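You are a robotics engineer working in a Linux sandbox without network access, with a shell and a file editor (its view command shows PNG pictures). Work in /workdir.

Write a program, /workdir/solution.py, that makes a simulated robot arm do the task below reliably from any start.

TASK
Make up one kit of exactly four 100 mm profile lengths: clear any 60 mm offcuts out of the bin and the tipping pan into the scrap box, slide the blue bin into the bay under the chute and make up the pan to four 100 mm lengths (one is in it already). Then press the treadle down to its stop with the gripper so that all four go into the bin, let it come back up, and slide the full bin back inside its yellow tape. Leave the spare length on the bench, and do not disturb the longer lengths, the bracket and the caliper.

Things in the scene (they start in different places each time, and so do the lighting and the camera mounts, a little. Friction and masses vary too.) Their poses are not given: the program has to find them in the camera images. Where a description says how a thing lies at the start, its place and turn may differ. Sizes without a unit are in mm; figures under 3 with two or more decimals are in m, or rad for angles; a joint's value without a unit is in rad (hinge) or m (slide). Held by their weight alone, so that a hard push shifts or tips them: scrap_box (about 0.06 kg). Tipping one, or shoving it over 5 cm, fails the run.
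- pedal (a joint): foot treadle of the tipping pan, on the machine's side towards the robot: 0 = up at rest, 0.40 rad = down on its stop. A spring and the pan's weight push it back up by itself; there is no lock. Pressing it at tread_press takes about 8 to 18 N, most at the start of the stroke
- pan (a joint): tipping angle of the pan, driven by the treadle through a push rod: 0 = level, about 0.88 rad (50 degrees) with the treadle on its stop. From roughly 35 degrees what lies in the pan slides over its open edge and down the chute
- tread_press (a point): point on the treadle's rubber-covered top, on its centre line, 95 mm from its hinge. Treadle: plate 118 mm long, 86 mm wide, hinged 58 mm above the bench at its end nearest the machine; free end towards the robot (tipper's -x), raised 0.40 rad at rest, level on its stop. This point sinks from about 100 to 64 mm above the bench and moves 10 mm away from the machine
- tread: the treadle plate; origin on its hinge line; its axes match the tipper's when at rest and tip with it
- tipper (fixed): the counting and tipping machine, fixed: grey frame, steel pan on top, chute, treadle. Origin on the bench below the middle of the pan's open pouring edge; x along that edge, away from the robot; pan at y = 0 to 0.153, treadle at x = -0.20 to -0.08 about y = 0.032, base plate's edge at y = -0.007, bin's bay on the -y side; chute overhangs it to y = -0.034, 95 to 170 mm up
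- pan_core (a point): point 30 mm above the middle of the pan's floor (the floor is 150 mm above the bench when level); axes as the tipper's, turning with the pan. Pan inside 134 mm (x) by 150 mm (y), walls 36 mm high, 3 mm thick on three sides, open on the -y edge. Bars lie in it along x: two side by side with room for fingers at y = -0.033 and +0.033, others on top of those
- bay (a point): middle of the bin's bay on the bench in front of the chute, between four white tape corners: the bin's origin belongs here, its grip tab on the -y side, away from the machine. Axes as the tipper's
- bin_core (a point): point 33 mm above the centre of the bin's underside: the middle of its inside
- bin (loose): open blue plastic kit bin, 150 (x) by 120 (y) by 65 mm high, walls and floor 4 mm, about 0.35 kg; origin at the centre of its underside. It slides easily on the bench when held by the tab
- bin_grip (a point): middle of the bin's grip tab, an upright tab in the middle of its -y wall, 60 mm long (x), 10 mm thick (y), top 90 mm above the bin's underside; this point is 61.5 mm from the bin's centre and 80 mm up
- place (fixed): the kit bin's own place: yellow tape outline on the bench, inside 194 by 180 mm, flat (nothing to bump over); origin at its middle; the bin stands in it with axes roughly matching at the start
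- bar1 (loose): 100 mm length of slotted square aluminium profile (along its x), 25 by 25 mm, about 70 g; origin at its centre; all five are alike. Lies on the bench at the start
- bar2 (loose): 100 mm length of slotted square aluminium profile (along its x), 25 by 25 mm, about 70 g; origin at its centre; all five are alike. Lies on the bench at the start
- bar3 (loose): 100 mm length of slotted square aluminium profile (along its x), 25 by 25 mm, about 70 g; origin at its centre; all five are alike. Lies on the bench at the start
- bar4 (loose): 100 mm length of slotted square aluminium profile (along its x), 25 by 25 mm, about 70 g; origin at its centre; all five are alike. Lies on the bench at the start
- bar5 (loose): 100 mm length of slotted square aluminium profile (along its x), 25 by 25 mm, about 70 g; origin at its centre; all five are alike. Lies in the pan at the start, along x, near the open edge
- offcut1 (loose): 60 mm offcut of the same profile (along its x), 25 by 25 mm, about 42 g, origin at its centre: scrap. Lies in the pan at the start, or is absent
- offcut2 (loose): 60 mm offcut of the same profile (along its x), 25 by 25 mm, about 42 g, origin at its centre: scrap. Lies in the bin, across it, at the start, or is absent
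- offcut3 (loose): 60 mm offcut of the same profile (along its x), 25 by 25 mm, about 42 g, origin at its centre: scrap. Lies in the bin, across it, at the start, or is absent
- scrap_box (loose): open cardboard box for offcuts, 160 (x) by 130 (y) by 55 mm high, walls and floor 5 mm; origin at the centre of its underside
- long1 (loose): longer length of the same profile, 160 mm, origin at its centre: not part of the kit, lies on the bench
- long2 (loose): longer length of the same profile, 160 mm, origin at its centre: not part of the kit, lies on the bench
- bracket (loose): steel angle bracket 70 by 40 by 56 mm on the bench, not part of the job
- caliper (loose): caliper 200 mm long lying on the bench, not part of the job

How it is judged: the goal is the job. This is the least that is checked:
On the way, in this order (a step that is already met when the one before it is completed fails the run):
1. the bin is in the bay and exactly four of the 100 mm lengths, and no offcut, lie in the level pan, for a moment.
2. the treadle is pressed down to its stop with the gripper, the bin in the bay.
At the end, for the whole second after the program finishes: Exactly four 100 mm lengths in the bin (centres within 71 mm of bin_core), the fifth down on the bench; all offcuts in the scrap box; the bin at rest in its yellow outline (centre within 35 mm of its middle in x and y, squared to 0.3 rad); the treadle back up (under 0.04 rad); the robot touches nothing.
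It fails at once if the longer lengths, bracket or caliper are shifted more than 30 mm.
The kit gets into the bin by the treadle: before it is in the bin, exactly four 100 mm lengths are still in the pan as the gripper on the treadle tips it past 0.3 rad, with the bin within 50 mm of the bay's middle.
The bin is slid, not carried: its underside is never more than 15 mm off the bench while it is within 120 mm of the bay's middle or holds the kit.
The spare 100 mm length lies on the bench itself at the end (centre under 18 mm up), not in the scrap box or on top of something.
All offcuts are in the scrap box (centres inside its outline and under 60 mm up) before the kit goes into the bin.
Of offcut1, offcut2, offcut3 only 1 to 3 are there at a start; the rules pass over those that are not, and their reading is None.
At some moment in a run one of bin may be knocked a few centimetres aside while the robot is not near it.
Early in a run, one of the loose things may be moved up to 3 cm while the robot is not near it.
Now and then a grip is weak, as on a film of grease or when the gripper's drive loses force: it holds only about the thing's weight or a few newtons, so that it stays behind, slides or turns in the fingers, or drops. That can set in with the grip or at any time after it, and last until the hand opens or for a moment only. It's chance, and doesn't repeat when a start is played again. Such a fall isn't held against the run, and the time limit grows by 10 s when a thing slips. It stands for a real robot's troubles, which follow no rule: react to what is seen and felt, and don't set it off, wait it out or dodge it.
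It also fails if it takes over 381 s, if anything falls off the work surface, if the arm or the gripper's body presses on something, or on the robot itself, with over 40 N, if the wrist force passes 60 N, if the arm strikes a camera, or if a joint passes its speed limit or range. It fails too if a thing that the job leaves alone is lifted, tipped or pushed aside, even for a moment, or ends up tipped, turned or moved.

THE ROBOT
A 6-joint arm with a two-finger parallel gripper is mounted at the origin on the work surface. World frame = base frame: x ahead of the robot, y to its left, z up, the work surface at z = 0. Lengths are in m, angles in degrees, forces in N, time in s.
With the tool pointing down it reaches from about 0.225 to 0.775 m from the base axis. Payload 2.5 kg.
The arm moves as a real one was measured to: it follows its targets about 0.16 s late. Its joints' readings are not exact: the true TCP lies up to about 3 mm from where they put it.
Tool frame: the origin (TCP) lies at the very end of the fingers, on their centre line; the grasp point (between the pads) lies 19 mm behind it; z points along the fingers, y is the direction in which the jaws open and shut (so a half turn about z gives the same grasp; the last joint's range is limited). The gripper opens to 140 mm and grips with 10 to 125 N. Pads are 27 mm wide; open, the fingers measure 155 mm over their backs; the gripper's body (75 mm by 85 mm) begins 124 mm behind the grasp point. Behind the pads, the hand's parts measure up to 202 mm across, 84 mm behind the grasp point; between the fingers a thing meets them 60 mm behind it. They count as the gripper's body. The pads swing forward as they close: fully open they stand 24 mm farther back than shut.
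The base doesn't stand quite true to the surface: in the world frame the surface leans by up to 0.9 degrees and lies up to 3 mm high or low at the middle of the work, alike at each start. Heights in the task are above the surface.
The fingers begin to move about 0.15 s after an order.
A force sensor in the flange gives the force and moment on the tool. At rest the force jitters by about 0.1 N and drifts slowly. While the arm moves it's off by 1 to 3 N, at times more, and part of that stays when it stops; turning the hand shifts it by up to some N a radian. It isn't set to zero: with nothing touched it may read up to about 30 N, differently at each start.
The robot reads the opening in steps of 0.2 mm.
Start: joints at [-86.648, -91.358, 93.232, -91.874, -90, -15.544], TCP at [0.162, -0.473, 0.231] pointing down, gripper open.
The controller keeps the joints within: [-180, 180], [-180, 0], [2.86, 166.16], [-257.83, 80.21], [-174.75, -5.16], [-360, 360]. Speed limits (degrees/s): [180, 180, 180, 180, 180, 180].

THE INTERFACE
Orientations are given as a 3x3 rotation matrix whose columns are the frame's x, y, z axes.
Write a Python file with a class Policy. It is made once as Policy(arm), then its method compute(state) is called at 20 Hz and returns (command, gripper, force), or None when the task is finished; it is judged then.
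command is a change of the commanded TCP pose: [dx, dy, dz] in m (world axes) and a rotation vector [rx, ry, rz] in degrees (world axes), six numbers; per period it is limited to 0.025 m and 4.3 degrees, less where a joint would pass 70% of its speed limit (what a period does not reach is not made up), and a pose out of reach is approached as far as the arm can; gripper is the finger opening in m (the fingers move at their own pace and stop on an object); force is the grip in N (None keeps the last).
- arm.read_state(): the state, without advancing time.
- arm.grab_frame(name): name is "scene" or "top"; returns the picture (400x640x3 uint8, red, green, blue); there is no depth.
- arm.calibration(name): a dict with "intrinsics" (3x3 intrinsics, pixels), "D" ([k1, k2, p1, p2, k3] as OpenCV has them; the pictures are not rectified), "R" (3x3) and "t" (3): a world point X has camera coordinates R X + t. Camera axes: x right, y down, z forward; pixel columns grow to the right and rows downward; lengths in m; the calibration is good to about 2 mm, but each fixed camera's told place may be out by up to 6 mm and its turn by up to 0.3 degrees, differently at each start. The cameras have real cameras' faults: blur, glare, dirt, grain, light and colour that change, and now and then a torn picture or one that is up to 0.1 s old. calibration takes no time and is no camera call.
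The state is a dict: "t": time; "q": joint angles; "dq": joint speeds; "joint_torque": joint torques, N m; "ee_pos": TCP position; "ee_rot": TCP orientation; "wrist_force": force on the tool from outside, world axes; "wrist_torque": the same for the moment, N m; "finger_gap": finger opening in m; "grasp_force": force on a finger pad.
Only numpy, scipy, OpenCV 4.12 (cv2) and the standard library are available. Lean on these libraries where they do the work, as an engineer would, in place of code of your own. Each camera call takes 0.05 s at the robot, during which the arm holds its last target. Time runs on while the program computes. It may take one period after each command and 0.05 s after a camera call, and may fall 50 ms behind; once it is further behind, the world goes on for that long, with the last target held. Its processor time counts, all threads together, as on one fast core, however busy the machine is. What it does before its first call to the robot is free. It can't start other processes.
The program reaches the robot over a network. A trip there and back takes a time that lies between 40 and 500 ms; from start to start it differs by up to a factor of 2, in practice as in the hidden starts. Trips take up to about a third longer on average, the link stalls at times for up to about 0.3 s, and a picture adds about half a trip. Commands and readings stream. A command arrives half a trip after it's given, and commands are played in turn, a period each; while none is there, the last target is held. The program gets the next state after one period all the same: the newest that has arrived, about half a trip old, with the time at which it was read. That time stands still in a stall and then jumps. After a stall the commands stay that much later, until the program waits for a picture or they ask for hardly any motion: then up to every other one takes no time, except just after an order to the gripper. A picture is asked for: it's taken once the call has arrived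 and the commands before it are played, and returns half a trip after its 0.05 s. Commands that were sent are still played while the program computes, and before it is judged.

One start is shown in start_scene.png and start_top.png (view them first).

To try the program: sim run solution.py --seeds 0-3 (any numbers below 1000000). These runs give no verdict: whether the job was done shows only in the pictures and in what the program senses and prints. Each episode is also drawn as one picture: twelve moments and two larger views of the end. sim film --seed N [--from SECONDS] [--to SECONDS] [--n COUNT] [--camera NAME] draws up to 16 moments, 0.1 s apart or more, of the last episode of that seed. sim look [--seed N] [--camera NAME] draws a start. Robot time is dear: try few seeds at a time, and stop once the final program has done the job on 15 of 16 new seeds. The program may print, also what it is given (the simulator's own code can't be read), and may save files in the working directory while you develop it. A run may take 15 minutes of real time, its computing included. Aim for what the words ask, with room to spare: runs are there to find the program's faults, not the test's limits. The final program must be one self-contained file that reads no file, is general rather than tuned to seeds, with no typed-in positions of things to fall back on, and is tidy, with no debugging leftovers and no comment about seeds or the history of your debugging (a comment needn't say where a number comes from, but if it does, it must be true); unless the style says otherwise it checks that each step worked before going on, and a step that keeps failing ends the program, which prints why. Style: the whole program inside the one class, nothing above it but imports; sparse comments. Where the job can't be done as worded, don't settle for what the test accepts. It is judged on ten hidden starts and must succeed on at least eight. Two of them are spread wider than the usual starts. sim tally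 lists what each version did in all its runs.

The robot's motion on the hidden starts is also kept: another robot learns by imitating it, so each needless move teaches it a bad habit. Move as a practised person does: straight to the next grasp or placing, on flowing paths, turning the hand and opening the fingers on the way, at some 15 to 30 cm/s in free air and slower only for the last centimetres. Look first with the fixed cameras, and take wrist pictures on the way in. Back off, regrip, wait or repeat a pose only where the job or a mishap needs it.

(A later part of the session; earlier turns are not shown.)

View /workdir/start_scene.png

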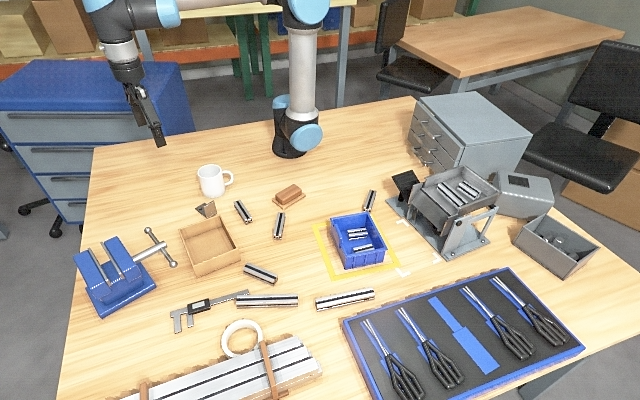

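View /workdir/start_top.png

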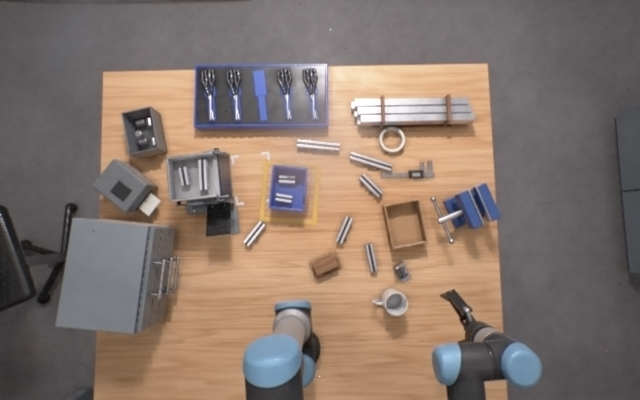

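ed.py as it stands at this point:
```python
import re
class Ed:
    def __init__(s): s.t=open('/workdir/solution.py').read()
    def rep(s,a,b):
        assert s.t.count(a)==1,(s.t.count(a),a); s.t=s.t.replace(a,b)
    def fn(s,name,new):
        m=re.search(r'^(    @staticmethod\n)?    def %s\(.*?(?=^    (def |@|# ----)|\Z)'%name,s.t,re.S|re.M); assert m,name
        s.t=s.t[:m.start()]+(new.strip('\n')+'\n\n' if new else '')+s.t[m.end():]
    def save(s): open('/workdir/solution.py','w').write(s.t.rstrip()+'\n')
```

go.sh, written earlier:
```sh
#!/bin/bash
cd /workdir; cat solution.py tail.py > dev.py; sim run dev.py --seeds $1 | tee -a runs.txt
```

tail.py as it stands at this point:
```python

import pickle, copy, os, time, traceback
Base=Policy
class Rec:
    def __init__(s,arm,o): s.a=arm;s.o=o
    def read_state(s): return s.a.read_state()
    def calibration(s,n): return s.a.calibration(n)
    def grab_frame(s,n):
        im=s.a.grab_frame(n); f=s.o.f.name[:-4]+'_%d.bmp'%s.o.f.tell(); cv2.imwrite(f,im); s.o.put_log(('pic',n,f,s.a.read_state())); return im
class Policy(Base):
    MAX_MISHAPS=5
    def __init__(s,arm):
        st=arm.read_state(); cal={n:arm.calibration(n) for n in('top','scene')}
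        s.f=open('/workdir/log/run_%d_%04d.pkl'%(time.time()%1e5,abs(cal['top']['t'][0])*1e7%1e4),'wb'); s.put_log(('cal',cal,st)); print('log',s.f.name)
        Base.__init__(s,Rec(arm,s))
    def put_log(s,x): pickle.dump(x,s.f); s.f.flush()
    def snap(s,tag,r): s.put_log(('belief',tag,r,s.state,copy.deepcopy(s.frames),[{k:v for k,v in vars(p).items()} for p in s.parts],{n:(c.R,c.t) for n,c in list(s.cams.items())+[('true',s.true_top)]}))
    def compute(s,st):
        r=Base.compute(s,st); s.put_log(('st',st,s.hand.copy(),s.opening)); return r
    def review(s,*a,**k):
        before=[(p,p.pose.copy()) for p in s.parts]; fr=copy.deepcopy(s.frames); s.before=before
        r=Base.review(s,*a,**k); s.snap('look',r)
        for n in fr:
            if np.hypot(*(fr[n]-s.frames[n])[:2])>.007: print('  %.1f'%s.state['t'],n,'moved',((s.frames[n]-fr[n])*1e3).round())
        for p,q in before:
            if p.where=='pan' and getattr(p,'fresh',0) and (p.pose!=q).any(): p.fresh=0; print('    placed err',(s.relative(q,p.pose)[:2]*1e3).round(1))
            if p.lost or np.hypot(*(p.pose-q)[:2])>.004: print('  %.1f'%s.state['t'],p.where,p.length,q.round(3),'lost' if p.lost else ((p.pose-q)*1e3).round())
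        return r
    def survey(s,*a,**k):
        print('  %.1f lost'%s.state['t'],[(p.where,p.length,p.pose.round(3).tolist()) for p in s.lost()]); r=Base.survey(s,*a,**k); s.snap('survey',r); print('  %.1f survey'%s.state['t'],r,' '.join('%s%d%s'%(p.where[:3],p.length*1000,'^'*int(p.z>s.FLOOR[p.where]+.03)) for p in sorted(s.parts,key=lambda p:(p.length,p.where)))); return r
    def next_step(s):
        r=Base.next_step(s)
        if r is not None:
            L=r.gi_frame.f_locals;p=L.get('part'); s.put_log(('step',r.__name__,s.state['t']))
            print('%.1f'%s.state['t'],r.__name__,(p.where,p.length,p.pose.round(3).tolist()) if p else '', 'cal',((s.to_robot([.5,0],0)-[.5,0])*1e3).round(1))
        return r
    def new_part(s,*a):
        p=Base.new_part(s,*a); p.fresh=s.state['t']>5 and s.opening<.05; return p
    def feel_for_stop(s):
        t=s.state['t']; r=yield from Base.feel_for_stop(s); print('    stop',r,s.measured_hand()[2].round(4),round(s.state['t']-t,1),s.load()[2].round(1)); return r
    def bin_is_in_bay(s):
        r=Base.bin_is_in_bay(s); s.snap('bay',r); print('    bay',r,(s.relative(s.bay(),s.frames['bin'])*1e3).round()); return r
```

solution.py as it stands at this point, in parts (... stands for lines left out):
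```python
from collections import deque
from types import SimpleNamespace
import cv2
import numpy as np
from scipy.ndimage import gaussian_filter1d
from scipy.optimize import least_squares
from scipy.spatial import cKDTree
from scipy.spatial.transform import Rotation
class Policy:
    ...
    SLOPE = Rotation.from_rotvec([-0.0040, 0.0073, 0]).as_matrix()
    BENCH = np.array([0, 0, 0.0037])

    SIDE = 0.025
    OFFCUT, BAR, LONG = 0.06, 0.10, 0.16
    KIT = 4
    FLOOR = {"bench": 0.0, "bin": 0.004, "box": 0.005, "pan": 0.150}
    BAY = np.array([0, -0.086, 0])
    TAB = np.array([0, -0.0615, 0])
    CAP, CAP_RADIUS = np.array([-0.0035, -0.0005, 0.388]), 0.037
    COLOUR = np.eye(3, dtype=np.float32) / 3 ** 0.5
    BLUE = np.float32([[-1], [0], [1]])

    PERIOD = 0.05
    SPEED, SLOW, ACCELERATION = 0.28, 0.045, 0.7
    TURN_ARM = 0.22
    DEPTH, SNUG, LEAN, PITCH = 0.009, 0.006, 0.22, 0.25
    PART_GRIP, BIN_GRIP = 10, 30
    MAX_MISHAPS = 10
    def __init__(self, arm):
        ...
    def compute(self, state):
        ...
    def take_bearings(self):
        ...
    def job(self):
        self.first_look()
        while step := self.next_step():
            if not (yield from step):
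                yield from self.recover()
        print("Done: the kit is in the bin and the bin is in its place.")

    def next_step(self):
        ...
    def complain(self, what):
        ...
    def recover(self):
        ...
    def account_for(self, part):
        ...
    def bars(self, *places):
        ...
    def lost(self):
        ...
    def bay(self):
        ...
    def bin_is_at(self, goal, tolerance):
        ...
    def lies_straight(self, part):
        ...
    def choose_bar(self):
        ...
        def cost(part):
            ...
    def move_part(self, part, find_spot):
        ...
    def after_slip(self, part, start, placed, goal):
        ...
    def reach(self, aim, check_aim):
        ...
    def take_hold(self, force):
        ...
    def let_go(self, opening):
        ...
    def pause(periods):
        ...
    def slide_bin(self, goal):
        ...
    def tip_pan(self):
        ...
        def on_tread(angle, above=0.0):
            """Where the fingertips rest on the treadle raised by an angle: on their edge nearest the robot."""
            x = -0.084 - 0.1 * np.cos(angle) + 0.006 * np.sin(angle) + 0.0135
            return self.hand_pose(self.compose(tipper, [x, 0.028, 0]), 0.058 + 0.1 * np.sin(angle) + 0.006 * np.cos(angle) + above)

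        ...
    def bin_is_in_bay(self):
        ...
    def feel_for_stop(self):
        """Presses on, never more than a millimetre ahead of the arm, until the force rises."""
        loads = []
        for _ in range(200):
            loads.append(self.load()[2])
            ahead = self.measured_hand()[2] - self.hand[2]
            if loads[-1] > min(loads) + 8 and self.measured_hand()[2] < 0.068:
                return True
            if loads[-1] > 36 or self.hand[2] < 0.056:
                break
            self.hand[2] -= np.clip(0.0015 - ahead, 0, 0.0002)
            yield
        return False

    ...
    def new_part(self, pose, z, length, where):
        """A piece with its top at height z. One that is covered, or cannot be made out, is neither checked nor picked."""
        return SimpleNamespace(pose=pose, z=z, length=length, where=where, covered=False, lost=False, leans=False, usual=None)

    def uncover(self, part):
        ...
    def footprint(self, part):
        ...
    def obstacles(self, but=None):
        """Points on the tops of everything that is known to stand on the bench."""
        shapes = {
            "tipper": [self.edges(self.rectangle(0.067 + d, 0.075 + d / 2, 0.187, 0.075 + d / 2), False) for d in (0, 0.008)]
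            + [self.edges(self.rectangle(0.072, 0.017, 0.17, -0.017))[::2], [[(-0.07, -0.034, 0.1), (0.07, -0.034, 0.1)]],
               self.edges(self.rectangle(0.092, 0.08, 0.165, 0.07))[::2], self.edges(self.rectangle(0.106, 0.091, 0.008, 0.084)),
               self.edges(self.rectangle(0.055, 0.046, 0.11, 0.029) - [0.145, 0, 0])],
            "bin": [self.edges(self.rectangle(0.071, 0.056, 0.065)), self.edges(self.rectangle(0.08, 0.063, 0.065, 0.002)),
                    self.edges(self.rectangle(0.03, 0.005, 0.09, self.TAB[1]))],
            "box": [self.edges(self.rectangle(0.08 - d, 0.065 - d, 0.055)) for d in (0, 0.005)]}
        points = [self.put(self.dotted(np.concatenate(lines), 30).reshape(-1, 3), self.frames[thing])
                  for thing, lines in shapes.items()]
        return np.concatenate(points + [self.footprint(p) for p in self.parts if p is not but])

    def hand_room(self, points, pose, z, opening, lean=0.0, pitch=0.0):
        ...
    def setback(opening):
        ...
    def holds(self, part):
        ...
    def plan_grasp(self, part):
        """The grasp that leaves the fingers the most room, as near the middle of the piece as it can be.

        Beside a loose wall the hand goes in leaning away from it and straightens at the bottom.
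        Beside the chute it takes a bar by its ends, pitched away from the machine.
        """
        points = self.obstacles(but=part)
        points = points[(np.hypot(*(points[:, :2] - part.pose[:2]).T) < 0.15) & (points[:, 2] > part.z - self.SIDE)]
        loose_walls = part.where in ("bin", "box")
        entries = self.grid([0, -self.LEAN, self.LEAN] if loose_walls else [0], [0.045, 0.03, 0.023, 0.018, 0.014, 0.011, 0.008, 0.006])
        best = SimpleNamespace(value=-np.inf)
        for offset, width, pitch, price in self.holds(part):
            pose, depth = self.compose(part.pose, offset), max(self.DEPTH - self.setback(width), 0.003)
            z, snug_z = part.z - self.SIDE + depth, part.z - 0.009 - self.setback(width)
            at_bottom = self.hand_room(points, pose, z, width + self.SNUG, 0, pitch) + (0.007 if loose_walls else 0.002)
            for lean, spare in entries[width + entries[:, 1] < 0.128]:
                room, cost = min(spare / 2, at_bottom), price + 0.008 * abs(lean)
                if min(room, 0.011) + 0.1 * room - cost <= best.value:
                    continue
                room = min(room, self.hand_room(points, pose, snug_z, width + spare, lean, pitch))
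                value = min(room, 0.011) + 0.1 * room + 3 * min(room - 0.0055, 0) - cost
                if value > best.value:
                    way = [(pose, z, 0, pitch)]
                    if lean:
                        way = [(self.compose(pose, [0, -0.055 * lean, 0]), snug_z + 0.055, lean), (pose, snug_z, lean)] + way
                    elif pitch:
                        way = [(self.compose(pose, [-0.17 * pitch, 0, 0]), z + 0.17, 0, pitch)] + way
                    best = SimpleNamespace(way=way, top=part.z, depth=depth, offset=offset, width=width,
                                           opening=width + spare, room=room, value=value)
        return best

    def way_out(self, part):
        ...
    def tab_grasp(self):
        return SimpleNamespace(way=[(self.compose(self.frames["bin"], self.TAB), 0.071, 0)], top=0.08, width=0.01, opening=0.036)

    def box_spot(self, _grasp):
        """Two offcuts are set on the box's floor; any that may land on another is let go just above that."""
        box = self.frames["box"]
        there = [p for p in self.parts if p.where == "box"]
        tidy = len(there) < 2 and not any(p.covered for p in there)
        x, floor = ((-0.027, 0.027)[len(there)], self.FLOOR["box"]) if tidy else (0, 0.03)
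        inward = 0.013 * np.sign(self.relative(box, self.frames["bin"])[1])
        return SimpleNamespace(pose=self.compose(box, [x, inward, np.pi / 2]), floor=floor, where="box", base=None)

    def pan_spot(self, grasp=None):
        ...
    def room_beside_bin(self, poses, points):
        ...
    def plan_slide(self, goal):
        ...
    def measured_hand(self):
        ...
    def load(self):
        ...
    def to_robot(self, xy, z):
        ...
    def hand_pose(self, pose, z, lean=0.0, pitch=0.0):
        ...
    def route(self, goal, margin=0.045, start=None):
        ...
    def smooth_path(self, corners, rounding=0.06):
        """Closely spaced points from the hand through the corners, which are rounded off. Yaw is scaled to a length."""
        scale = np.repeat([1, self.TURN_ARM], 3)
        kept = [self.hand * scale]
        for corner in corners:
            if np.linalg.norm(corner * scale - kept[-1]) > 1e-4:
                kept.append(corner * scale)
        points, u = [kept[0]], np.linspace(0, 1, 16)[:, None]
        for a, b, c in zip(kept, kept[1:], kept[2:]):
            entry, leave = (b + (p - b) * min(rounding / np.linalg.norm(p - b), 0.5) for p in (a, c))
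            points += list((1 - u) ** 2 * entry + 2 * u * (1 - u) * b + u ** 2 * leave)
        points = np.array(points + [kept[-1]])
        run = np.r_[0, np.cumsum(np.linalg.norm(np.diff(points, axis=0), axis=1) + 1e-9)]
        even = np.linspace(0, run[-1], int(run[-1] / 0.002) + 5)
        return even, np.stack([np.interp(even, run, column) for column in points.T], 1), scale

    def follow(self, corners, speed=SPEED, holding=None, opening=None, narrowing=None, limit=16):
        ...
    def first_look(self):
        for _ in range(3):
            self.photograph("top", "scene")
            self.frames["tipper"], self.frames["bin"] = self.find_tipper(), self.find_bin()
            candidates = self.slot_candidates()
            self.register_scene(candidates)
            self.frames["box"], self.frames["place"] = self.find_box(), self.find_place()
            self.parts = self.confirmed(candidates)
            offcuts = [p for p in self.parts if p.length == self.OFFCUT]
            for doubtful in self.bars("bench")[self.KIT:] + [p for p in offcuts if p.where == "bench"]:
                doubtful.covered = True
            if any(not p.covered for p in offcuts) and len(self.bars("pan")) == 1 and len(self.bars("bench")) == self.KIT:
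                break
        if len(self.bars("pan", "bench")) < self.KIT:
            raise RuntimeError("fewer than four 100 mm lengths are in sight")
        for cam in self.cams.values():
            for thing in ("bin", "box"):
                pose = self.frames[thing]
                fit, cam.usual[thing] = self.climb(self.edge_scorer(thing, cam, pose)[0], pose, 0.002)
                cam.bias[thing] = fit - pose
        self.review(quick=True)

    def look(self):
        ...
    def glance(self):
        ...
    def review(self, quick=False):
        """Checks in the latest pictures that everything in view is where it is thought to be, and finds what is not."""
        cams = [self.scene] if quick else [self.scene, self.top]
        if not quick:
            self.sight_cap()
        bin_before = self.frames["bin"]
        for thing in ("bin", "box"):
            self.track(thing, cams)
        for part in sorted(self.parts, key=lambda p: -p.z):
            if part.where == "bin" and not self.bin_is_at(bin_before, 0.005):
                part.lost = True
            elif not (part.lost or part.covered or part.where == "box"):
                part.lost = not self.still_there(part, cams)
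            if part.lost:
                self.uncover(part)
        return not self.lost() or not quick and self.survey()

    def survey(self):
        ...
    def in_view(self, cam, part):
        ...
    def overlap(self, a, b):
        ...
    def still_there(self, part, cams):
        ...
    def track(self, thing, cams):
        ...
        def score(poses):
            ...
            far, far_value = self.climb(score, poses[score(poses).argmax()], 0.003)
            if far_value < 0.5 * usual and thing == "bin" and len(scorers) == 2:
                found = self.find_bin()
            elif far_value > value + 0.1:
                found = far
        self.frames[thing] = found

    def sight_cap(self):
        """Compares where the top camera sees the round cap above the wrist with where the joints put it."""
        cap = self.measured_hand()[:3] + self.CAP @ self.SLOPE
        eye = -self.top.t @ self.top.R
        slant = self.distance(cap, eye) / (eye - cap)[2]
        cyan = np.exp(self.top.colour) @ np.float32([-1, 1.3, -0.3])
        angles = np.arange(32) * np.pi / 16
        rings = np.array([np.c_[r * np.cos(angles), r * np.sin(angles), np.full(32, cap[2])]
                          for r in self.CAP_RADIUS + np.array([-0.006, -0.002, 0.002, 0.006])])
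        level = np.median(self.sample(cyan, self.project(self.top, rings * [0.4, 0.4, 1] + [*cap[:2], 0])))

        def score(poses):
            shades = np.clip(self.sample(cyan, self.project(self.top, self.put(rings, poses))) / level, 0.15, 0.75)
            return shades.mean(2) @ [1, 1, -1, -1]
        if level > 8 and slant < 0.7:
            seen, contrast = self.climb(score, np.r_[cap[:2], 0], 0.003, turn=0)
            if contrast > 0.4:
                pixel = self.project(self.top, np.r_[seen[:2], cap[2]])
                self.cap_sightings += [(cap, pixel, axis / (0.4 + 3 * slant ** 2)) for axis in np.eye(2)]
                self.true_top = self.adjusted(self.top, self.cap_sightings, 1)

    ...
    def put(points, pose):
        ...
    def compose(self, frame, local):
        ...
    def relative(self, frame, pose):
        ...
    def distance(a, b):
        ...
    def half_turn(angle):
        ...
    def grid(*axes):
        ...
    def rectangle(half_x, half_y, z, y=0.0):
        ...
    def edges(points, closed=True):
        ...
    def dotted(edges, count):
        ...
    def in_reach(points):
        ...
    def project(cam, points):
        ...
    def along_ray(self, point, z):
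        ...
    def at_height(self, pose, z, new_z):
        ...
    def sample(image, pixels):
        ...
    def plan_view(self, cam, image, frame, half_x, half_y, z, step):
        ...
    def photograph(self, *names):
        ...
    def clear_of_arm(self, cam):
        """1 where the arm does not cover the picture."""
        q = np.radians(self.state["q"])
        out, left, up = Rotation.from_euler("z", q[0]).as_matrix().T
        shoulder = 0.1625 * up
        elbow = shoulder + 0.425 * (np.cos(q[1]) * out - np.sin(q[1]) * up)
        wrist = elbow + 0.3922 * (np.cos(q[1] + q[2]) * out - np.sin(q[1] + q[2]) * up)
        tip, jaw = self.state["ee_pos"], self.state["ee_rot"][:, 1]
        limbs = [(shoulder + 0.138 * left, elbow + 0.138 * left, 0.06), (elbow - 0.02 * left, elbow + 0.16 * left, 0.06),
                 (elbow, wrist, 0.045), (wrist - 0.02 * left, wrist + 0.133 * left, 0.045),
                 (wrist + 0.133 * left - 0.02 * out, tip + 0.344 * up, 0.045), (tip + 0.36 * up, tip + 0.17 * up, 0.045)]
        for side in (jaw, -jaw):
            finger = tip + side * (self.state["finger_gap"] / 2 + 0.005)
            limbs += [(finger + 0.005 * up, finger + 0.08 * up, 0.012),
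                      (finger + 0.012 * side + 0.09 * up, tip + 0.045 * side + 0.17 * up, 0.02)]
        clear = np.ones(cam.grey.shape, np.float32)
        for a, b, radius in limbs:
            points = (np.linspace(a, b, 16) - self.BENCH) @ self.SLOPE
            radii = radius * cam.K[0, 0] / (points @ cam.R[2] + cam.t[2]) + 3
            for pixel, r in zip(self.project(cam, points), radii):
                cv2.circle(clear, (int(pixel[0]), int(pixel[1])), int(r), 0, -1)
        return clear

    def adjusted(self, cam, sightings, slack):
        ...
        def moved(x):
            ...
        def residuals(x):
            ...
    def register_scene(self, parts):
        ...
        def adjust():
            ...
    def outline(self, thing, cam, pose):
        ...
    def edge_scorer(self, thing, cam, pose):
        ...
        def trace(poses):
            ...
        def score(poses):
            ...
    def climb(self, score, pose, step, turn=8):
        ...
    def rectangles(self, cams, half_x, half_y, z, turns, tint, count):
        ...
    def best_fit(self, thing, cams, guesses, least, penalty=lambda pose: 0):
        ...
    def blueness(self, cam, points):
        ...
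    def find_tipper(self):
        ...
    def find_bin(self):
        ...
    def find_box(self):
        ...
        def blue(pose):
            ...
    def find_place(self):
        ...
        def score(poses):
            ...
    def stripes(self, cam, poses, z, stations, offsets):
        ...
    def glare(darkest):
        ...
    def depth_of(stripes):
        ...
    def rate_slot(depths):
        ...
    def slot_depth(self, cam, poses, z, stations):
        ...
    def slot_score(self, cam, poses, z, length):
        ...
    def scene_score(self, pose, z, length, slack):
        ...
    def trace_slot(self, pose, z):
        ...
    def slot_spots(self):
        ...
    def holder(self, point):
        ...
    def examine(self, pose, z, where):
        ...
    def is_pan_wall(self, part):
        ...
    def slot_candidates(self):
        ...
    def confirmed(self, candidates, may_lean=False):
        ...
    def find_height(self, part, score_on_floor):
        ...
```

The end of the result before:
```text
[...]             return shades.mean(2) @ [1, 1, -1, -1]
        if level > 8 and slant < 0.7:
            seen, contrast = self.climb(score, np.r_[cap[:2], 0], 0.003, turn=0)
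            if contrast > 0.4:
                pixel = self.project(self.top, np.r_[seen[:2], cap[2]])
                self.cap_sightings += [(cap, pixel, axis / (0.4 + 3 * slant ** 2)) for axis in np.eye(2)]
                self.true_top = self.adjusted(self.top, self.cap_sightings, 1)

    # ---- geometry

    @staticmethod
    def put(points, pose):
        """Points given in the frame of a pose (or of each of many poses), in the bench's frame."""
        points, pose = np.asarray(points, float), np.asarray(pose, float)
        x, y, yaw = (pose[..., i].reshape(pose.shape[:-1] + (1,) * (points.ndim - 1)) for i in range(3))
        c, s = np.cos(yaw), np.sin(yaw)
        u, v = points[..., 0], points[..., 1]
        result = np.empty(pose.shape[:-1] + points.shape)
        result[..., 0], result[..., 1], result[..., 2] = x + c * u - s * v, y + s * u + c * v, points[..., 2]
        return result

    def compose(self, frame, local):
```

```bash
cd /workdir && grep -n "" solution.py | sed -n '746,753p;858,864p;980,985p' ; cat > e31.py <<'EOF'
from ed import Ed
e=Ed()
e.rep('''    TAB = np.array([0, -0.0615, 0])
    CAP,''','''    TAB = np.array([0, -0.0615, 0])
    # The blue cap above the wrist, from the fingertips.
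    CAP,''')
e.rep('''        if level > 8 and slant < 0.7:''','''        if level > 8 and slant < 0.7 and abs(self.hand[4:]).max() < 0.01:''')
e.rep('''        tip, jaw = self.state["ee_pos"], self.state["ee_rot"][:, 1]
''','''        tip, jaw, back = self.state["ee_pos"], self.state["ee_rot"][:, 1], -self.state["ee_rot"][:, 2]
''')
e.rep('''                 (wrist + 0.133 * left - 0.02 * out, tip + 0.344 * up, 0.045), (tip + 0.36 * up, tip + 0.17 * up, 0.045)]''',
'''                 (wrist + 0.133 * left - 0.02 * out, tip + 0.344 * back, 0.045),
                 (tip + 0.36 * back, tip + 0.17 * back, 0.045)]''')
e.rep('''            limbs += [(finger + 0.005 * up, finger + 0.08 * up, 0.012),
                      (finger + 0.012 * side + 0.09 * up, tip + 0.045 * side + 0.17 * up, 0.02)]''','''            limbs += [(finger + 0.005 * back, finger + 0.08 * back, 0.012),
                      (finger + 0.012 * side + 0.09 * back, tip + 0.045 * side + 0.17 * back, 0.02)]''')
e.rep('''"""Two offcuts are set on the box's floor; any that may land on another is let go just above that."""''',
'''"""Two offcuts go on the box's floor and the third on the first; after a spill they are let go at that height."""''')
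e.rep('''        tidy = len(there) < 2 and not any(p.covered for p in there)
        x, floor = ((-0.027, 0.027)[len(there)], self.FLOOR["box"]) if tidy else (0, 0.03)
''','''        spilt = any(p.covered for p in there)
        x = 0 if spilt else (-0.027, 0.027)[len(there) % 2]
        floor = self.FLOOR["box"] + self.SIDE * (spilt or len(there) >= 2)
''')
e.rep('''never more than a millimetre ahead of the arm''','''never more than 1.5 mm ahead of the arm''')
e.rep('''            return self.hand_pose(self.compose(tipper, [x, 0.028, 0]), 0.058 + 0.1 * np.sin(angle) + 0.006 * np.cos(angle) + above)
''','''            z = 0.058 + 0.1 * np.sin(angle) + 0.006 * np.cos(angle)
            return self.hand_pose(self.compose(tipper, [x, 0.028, 0]), z + above)
''')
e.rep('''        return SimpleNamespace(pose=pose, z=z, length=length, where=where, covered=False, lost=False, leans=False, usual=None)''',
'''        return SimpleNamespace(pose=pose, z=z, length=length, where=where,
                               covered=False, lost=False, leans=False, usual=None)''')
e.rep('''        shapes = {
            "tipper": [self.edges(self.rectangle(0.067 + d, 0.075 + d / 2, 0.187, 0.075 + d / 2), False) for d in (0, 0.008)]
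            + [self.edges(self.rectangle(0.072, 0.017, 0.17, -0.017))[::2], [[(-0.07, -0.034, 0.1), (0.07, -0.034, 0.1)]],
               self.edges(self.rectangle(0.092, 0.08, 0.165, 0.07))[::2], self.edges(self.rectangle(0.106, 0.091, 0.008, 0.084)),
               self.edges(self.rectangle(0.055, 0.046, 0.11, 0.029) - [0.145, 0, 0])],
''','''        pan = [self.edges(self.rectangle(0.067 + d, 0.075 + d / 2, 0.187, 0.075 + d / 2), False) for d in (0, 0.008)]
        chute = [self.edges(self.rectangle(0.072, 0.017, 0.17, -0.017))[::2], [[(-0.07, -0.034, 0.1), (0.07, -0.034, 0.1)]]]
        frame = self.edges(self.rectangle(0.092, 0.08, 0.165, 0.07))[::2]
        base = self.edges(self.rectangle(0.106, 0.091, 0.008, 0.084))
        treadle = self.edges(self.rectangle(0.055, 0.046, 0.11, 0.029) - [0.145, 0, 0])
        shapes = {
            "tipper": pan + chute + [frame, base, treadle],
''')
e.rep('''        entries = self.grid([0, -self.LEAN, self.LEAN] if loose_walls else [0], [0.045, 0.03, 0.023, 0.018, 0.014, 0.011, 0.008, 0.006])
''','''        leans = [0, -self.LEAN, self.LEAN] if loose_walls else [0]
        entries = self.grid(leans, [0.045, 0.03, 0.023, 0.018, 0.014, 0.011, 0.008, 0.006])
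''')
e.rep('''                        way = [(self.compose(pose, [0, -0.055 * lean, 0]), snug_z + 0.055, lean), (pose, snug_z, lean)] + way
                    elif pitch:
                        way = [(self.compose(pose, [-0.17 * pitch, 0, 0]), z + 0.17, 0, pitch)] + way
''','''                        way[:0] = (self.compose(pose, [0, -0.055 * lean, 0]), snug_z + 0.055, lean), (pose, snug_z, lean)
                    elif pitch:
                        way.insert(0, (self.compose(pose, [-0.17 * pitch, 0, 0]), z + 0.17, 0, pitch))
''')
e.rep('''        return SimpleNamespace(way=[(self.compose(self.frames["bin"], self.TAB), 0.071, 0)], top=0.08, width=0.01, opening=0.036)''',
'''        tab = self.compose(self.frames["bin"], self.TAB)
        return SimpleNamespace(way=[(tab, 0.071)], top=0.08, width=0.01, opening=0.036)''')
e.rep('''Yaw is scaled to a length.''','''Turns are scaled to lengths.''')
e.rep('''            for thing in ("bin", "box"):
                pose = self.frames[thing]
                fit,''','''            for thing in ("bin", "box", "tipper"):
                pose = self.frames[thing]
                fit,''')
e.rep('''        print("Done: the kit is in the bin and the bin is in its place.")
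''','''        if not self.machine_is_at_rest():
            raise RuntimeError("the pan and treadle do not seem to have come back to rest")
        print("Done: the kit is in the bin and the bin is in its place.")
''')
e.rep('''    def sight_cap(self):''','''    def machine_is_at_rest(self):
        pose = self.frames["tipper"]
        return any(self.edge_scorer("tipper", cam, pose)[0](pose[None] + cam.bias["tipper"])[0] > 0.7 * cam.usual["tipper"]
                   for cam in self.cams.values())

    def sight_cap(self):''')
e.save()
s=open('tail.py').read()
s+='''    def machine_is_at_rest(s):
        p=s.frames['tipper'];print('    rest',[round(float(s.edge_scorer("tipper",c,p)[0](p[None]+c.bias["tipper"])[0]/c.usual["tipper"]),2) for c in s.cams.values()]); return Base.machine_is_at_rest(s)
'''
open('tail.py','w').write(s)
EOF
python3 e31.py; export OPENBLAS_NUM_THREADS=1; ./go.sh 55,24,30,61 | grep -v "placed err"; ./go.sh 70-73 | grep -v "placed err"
```

```text
746:        return np.stack(np.meshgrid(*axes, indexing="ij"), -1).reshape(-1, len(axes))
747:
748:    @staticmethod
749:    def rectangle(half_x, half_y, z, y=0.0):
750:        return np.array([(-half_x, y - half_y, z), (-half_x, y + half_y, z), (half_x, y + half_y, z), (half_x, y - half_y, z)])
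751:
752:    @staticmethod
753:    def edges(points, closed=True):
858:        for part in parts:
859:            poses = self.compose(part.pose, self.grid([0], np.arange(-0.009, 0.0091, 0.0005), [0]))
860:            scores = self.slot_score(self.scene, poses, part.z, part.length)
861:            if part.plain and scores.max() > 1.8:
862:                pixel, ahead = self.project(self.scene, self.put([(0, 0, part.z), (0.01, 0, part.z)], poses[scores.argmax()]))
863:                across = (ahead - pixel)[::-1] * [1, -1] / np.linalg.norm(ahead - pixel)
864:                sightings.append((np.r_[part.pose[:2], part.z], pixel, 5 * across))
980:
981:    def find_place(self):
982:        """The yellow outline, which lies around the bin at the start."""
983:        rings = np.array([self.dotted(self.edges(self.rectangle(0.097 + d, 0.09 + d, 0)), 10) for d in (-0.007, 0.008, 0.023)])
984:        views = [(cam, cam.colour @ np.float32([0.3, 0.7, -1])) for cam in (self.top, self.scene)]
985:
seed 55: ran (82.09 s, 1.34 s of it while the program computed)
  peaks (forces smoothed over 0.04 s; joint_speed as a share of its limit): {'wrist_N': 32.09, 'joint_speed': 0.33}
  printed:
    log /workdir/log/run_22486_0398.pkl
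    0.7 move_part ('bin', 0.06, [0.63, 0.009, 1.787]) cal [ 0. -0.]
    12.5 move_part ('pan', 0.06, [0.547, 0.332, -0.035]) cal [ 9.1 -4.6]
    23.2 move_part ('bench', 0.1, [0.466, 0.166, -0.02]) cal [ 8.9 -5.1]
    31.4 move_part ('bench', 0.1, [0.447, 0.007, 1.51]) cal [ 8.9 -5.1]
    39.1 move_part ('bench', 0.1, [0.599, -0.151, 2.371]) cal [ 9.2 -5.5]
    47.8 slide_bin  cal [ 9.3 -5.6]
    54.4 tip_pan  cal [ 9.4 -5.6]
        bay False [38. -2. 40.]
    58.1 s: the bin was moved out of the bay
    59.3 slide_bin  cal [ 9.5 -5.8]
    64.9 tip_pan  cal [ 9.5 -5.7]
        bay True [ 0. -3. 16.]
        stop True 0.0605 2.3 17.6
    72.6 slide_bin  cal [ 9.5 -5.7]
      80.4 lost []
      80.4 survey True box60 box60 ben100 ben160 ben160
        rest [0.99, 0.95]
    Done: the kit is in the bin and the bin is in its place.
seed 24: ran (71.47 s, 1.6 s of it while the program computed)
  peaks (forces smoothed over 0.04 s; joint_speed as a share of its limit): {'wrist_N': 25.45, 'joint_speed': 0.36}
  printed:
    log /workdir/log/run_22489_2734.pkl
    0.7 move_part ('pan', 0.06, [0.624, 0.3, 0.314]) cal [-0.  0.]
    12.5 move_part ('bench', 0.1, [0.505, 0.033, 1.018]) cal [  1.7 -10.6]
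    20.3 move_part ('bench', 0.1, [0.435, -0.092, 0.912]) cal [  3.2 -10.6]
    28.3 move_part ('bench', 0.1, [0.577, -0.258, 1.972]) cal [  3.  -11.2]
    37.2 slide_bin  cal [  3.  -11.2]
      41.6 pan 0.1 [0.623 0.222 0.078] [ -4.  -1. -35.]
    43.8 tip_pan  cal [  3.2 -11.3]
        bay False [-58.   5.  78.]
    47.5 s: the bin was moved out of the bay
    48.5 slide_bin  cal [  3.2 -11.3]
    54.2 tip_pan  cal [  3.5 -11.3]
        bay True [-3. -6.  4.]
        stop True 0.0607 2.4 14.9
    62.0 slide_bin  cal [  3.5 -11.3]
      69.8 lost []
      69.8 survey True box60 ben100 ben160 ben160
        rest [1.0, 0.98]
    Done: the kit is in the bin and the bin is in its place.
seed 30: ran (74.28 s, 1.42 s of it while the program computed)
  peaks (forces smoothed over 0.04 s; joint_speed as a share of its limit): {'wrist_N': 40.93, 'joint_speed': 0.36}
  printed:
    log /workdir/log/run_22489_4030.pkl
    0.6 move_part ('bin', 0.06, [0.579, -0.143, 1.678]) cal [-0.  0.]
      4.7 box moved [-19.  20.  12.]
    10.6 move_part ('pan', 0.06, [0.472, 0.374, 0.323]) cal [1.7 1.2]
    20.5 move_part ('bench', 0.1, [0.538, 0.149, 1.743]) cal [1.7 1.4]
    29.5 move_part ('bench', 0.1, [0.441, -0.173, 1.973]) cal [2.2 2.3]
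    38.4 move_part ('bench', 0.1, [0.316, -0.283, 1.722]) cal [2.2 2. ]
    48.6 slide_bin  cal [1.9 1.9]
    56.1 tip_pan  cal [1.9 1.9]
        bay True [-1.  4. -4.]
        stop True 0.0604 2.2 18.7
    63.8 slide_bin  cal [1.9 1.9]
      72.6 lost []
      72.6 survey True box60 box60 ben100 ben160 ben160
        rest [0.97, 0.94]
    Done: the kit is in the bin and the bin is in its place.
seed 61: ran (64.99 s, 1.36 s of it while the program computed)
  peaks (forces smoothed over 0.04 s; joint_speed as a share of its limit): {'wrist_N': 33.72, 'joint_speed': 0.38}
  printed:
    log /workdir/log/run_22486_3357.pkl
    0.5 move_part ('bin', 0.06, [0.567, -0.157, 1.794]) cal [-0.  0.]
    10.2 move_part ('pan', 0.1, [0.532, 0.242, 1.53]) cal [-4.3 -1.5]
      14.7 bin moved [ -6. -55.  12.]
    18.1 move_part ('bench', 0.1, [0.523, 0.011, 0.776]) cal [-5.  -1.2]
    25.1 move_part ('bench', 0.1, [0.43, 0.024, 0.663]) cal [-5.1 -1.2]
    32.2 move_part ('bench', 0.1, [0.408, -0.3, 2.792]) cal [-5. -1.]
    40.7 slide_bin  cal [-5.2 -1.3]
    47.8 tip_pan  cal [-5.2 -1.4]
        bay True [-1. -1. 40.]
        stop True 0.0606 1.9 17.0
    55.3 slide_bin  cal [-5.2 -1.4]
      58.1 bin moved [ 1. -7. 52.]
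      63.2 lost []
      63.2 survey True box60 ben100 ben160 ben160
        rest [0.98, 0.98]
    Done: the kit is in the bin and the bin is in its place.
seed 24 drawn, picture: /workdir/pics/film_119_24.png
seed 30 drawn, picture: /workdir/pics/film_119_30.png
seed 55 drawn, picture: /workdir/pics/film_119_55.png
seed 61 drawn, picture: /workdir/pics/film_119_61.png
4 run
seed 70: stopped at 8.28 s: the force at the wrist passed 60 N (8.28 s, 1.02 s of it while the program computed)
  peaks (forces smoothed over 0.04 s; joint_speed as a share of its limit): {'wrist_N': 62.28, 'joint_speed': 0.28}
  printed:
    log /workdir/log/run_22642_1172.pkl
    0.8 move_part ('pan', 0.06, [0.595, 0.403, 0.033]) cal [-0.  0.]
      6.7 lost [('bench', 0.1, [0.522, -0.146, 1.169])]
      6.7 survey True pan60 ben100 ben100 ben100 ben100 pan100 ben160 ben160
      6.7 bench 0.1 [ 0.518 -0.145  1.187] [22. -4.  4.]
seed 71: ran (79.39 s, 1.95 s of it while the program computed)
  peaks (forces smoothed over 0.04 s; joint_speed as a share of its limit): {'wrist_N': 31.33, 'joint_speed': 0.35}
  printed:
    log /workdir/log/run_22643_4372.pkl
    0.6 move_part ('bin', 0.06, [0.516, -0.027, 1.49]) cal [0. 0.]
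      7.4 lost [('bench', 0.1, [0.331, -0.3, 1.793])]
      7.4 survey True bin60 pan60 ben100 ben100 ben100 ben100 pan100 ben160 ben160
      7.4 bench 0.1 [ 0.331 -0.3    1.793] [-28.  -6.  10.]
    11.2 move_part ('bin', 0.06, [0.442, -0.013, 1.663]) cal [ 5.6 -5. ]
    19.9 move_part ('pan', 0.06, [0.531, 0.364, 2.781]) cal [ 5.8 -5.2]
    29.6 move_part ('bench', 0.1, [0.411, 0.1, 2.611]) cal [ 5.7 -5.5]
    37.4 move_part ('bench', 0.1, [0.505, -0.193, 1.439]) cal [ 5.4 -5.5]
      42.1 pan 0.1 [ 0.538  0.355 -0.05 ] [ -4.  -0. -62.]
    46.8 move_part ('bench', 0.1, [0.398, -0.188, 2.715]) cal [ 5.3 -5.8]
    55.5 slide_bin  cal [ 5.2 -6.1]
    62.0 tip_pan  cal [ 5.3 -6.1]
        bay True [ 1. -6. 16.]
        stop True 0.0604 2.3 17.7
    69.8 slide_bin  cal [ 5.3 -6.1]
      77.7 lost []
      77.7 survey True box60 box60 box60^ ben100 ben160 ben160
        rest [0.95, 0.96]
    Done: the kit is in the bin and the bin is in its place.
seed 72: ran (16.64 s, 1.65 s of it while the program computed)
  peaks (forces smoothed over 0.04 s; joint_speed as a share of its limit): {'wrist_N': 2.28, 'joint_speed': 0.28}
  printed:
    log /workdir/log/run_22642_4313.pkl
    0.7 move_part ('bin', 0.06, [0.537, -0.15, 1.455]) cal [-0.  0.]
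      11.0 lost [('bench', 0.1, [0.425, -0.088, 0.406]), ('bin', 0.06, [0.61, -0.161, 1.372])]
      11.0 survey False bin60 box60 pan60 ben100 ben100 ben100 ben100 pan100 ben160 ben160
      11.0 bin moved [-58.   3. -50.]
      11.0 bin 0.06 [ 0.61  -0.161  1.372] lost
    11.0 s: things are not where they were
      13.9 lost [('bin', 0.06, [0.61, -0.161, 1.372])]
      13.9 survey False bin60 box60 pan60 ben100 ben100 ben100 ben100 pan100 ben160 ben160
      13.9 bin 0.06 [ 0.61  -0.161  1.372] lost
      14.9 lost [('bin', 0.06, [0.61, -0.161, 1.372])]
      14.9 survey False bin60 box60 pan60 ben100 ben100 ben100 ben100 pan100 ben160 ben160
      14.9 bin 0.06 [ 0.61  -0.161  1.372] lost
    Giving up: an offcut cannot be found
seed 73: ran (71.58 s, 1.62 s of it while the program computed)
  peaks (forces smoothed over 0.04 s; joint_speed as a share of its limit): {'wrist_N': 29.14, 'joint_speed': 0.4}
  printed:
    log /workdir/log/run_22642_2055.pkl
    0.6 move_part ('bin', 0.06, [0.598, 0.041, 1.423]) cal [-0.  0.]
      11.6 lost [('bench', 0.16, [0.736, 0.139, 1.941])]
      11.6 survey True box60 pan60 ben100 ben100 ben100 ben100 pan100 ben160 ben160
      11.6 bin moved [32. 43. 36.]
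      11.6 bench 0.16 [0.736 0.139 1.941] [ 20.  14. 270.]
    11.6 move_part ('pan', 0.06, [0.547, 0.356, -0.074]) cal [-1.1  4.1]
    22.1 move_part ('bench', 0.1, [0.526, 0.161, 1.32]) cal [-1.7  3.4]
    30.7 move_part ('bench', 0.1, [0.567, -0.162, 0.932]) cal [-1.6  3.3]
      35.0 pan 0.1 [0.559 0.361 0.11 ] [-2.  4.  5.]
    39.5 move_part ('bench', 0.1, [0.461, -0.16, 1.671]) cal [-1.2  2.9]
      44.0 pan 0.1 [0.557 0.365 0.115] [-2.  4. 15.]
    48.5 slide_bin  cal [-1.2  2.2]
    54.3 tip_pan  cal [-1.4  2.1]
        bay True [-0.  7.  0.]
        stop True 0.0605 2.3 16.8
    62.0 slide_bin  cal [-1.4  2.1]
      69.8 lost []
      69.8 survey True box60 box60 ben100 ben160 ben160
        rest [0.93, 1.04]
    Done: the kit is in the bin and the bin is in its place.
seed 70 drawn, picture: /workdir/pics/film_123_70.png
seed 71 drawn, picture: /workdir/pics/film_123_71.png
seed 72 drawn, picture: /workdir/pics/film_123_72.png
seed 73 drawn, picture: /workdir/pics/film_123_73.png
4 run
```

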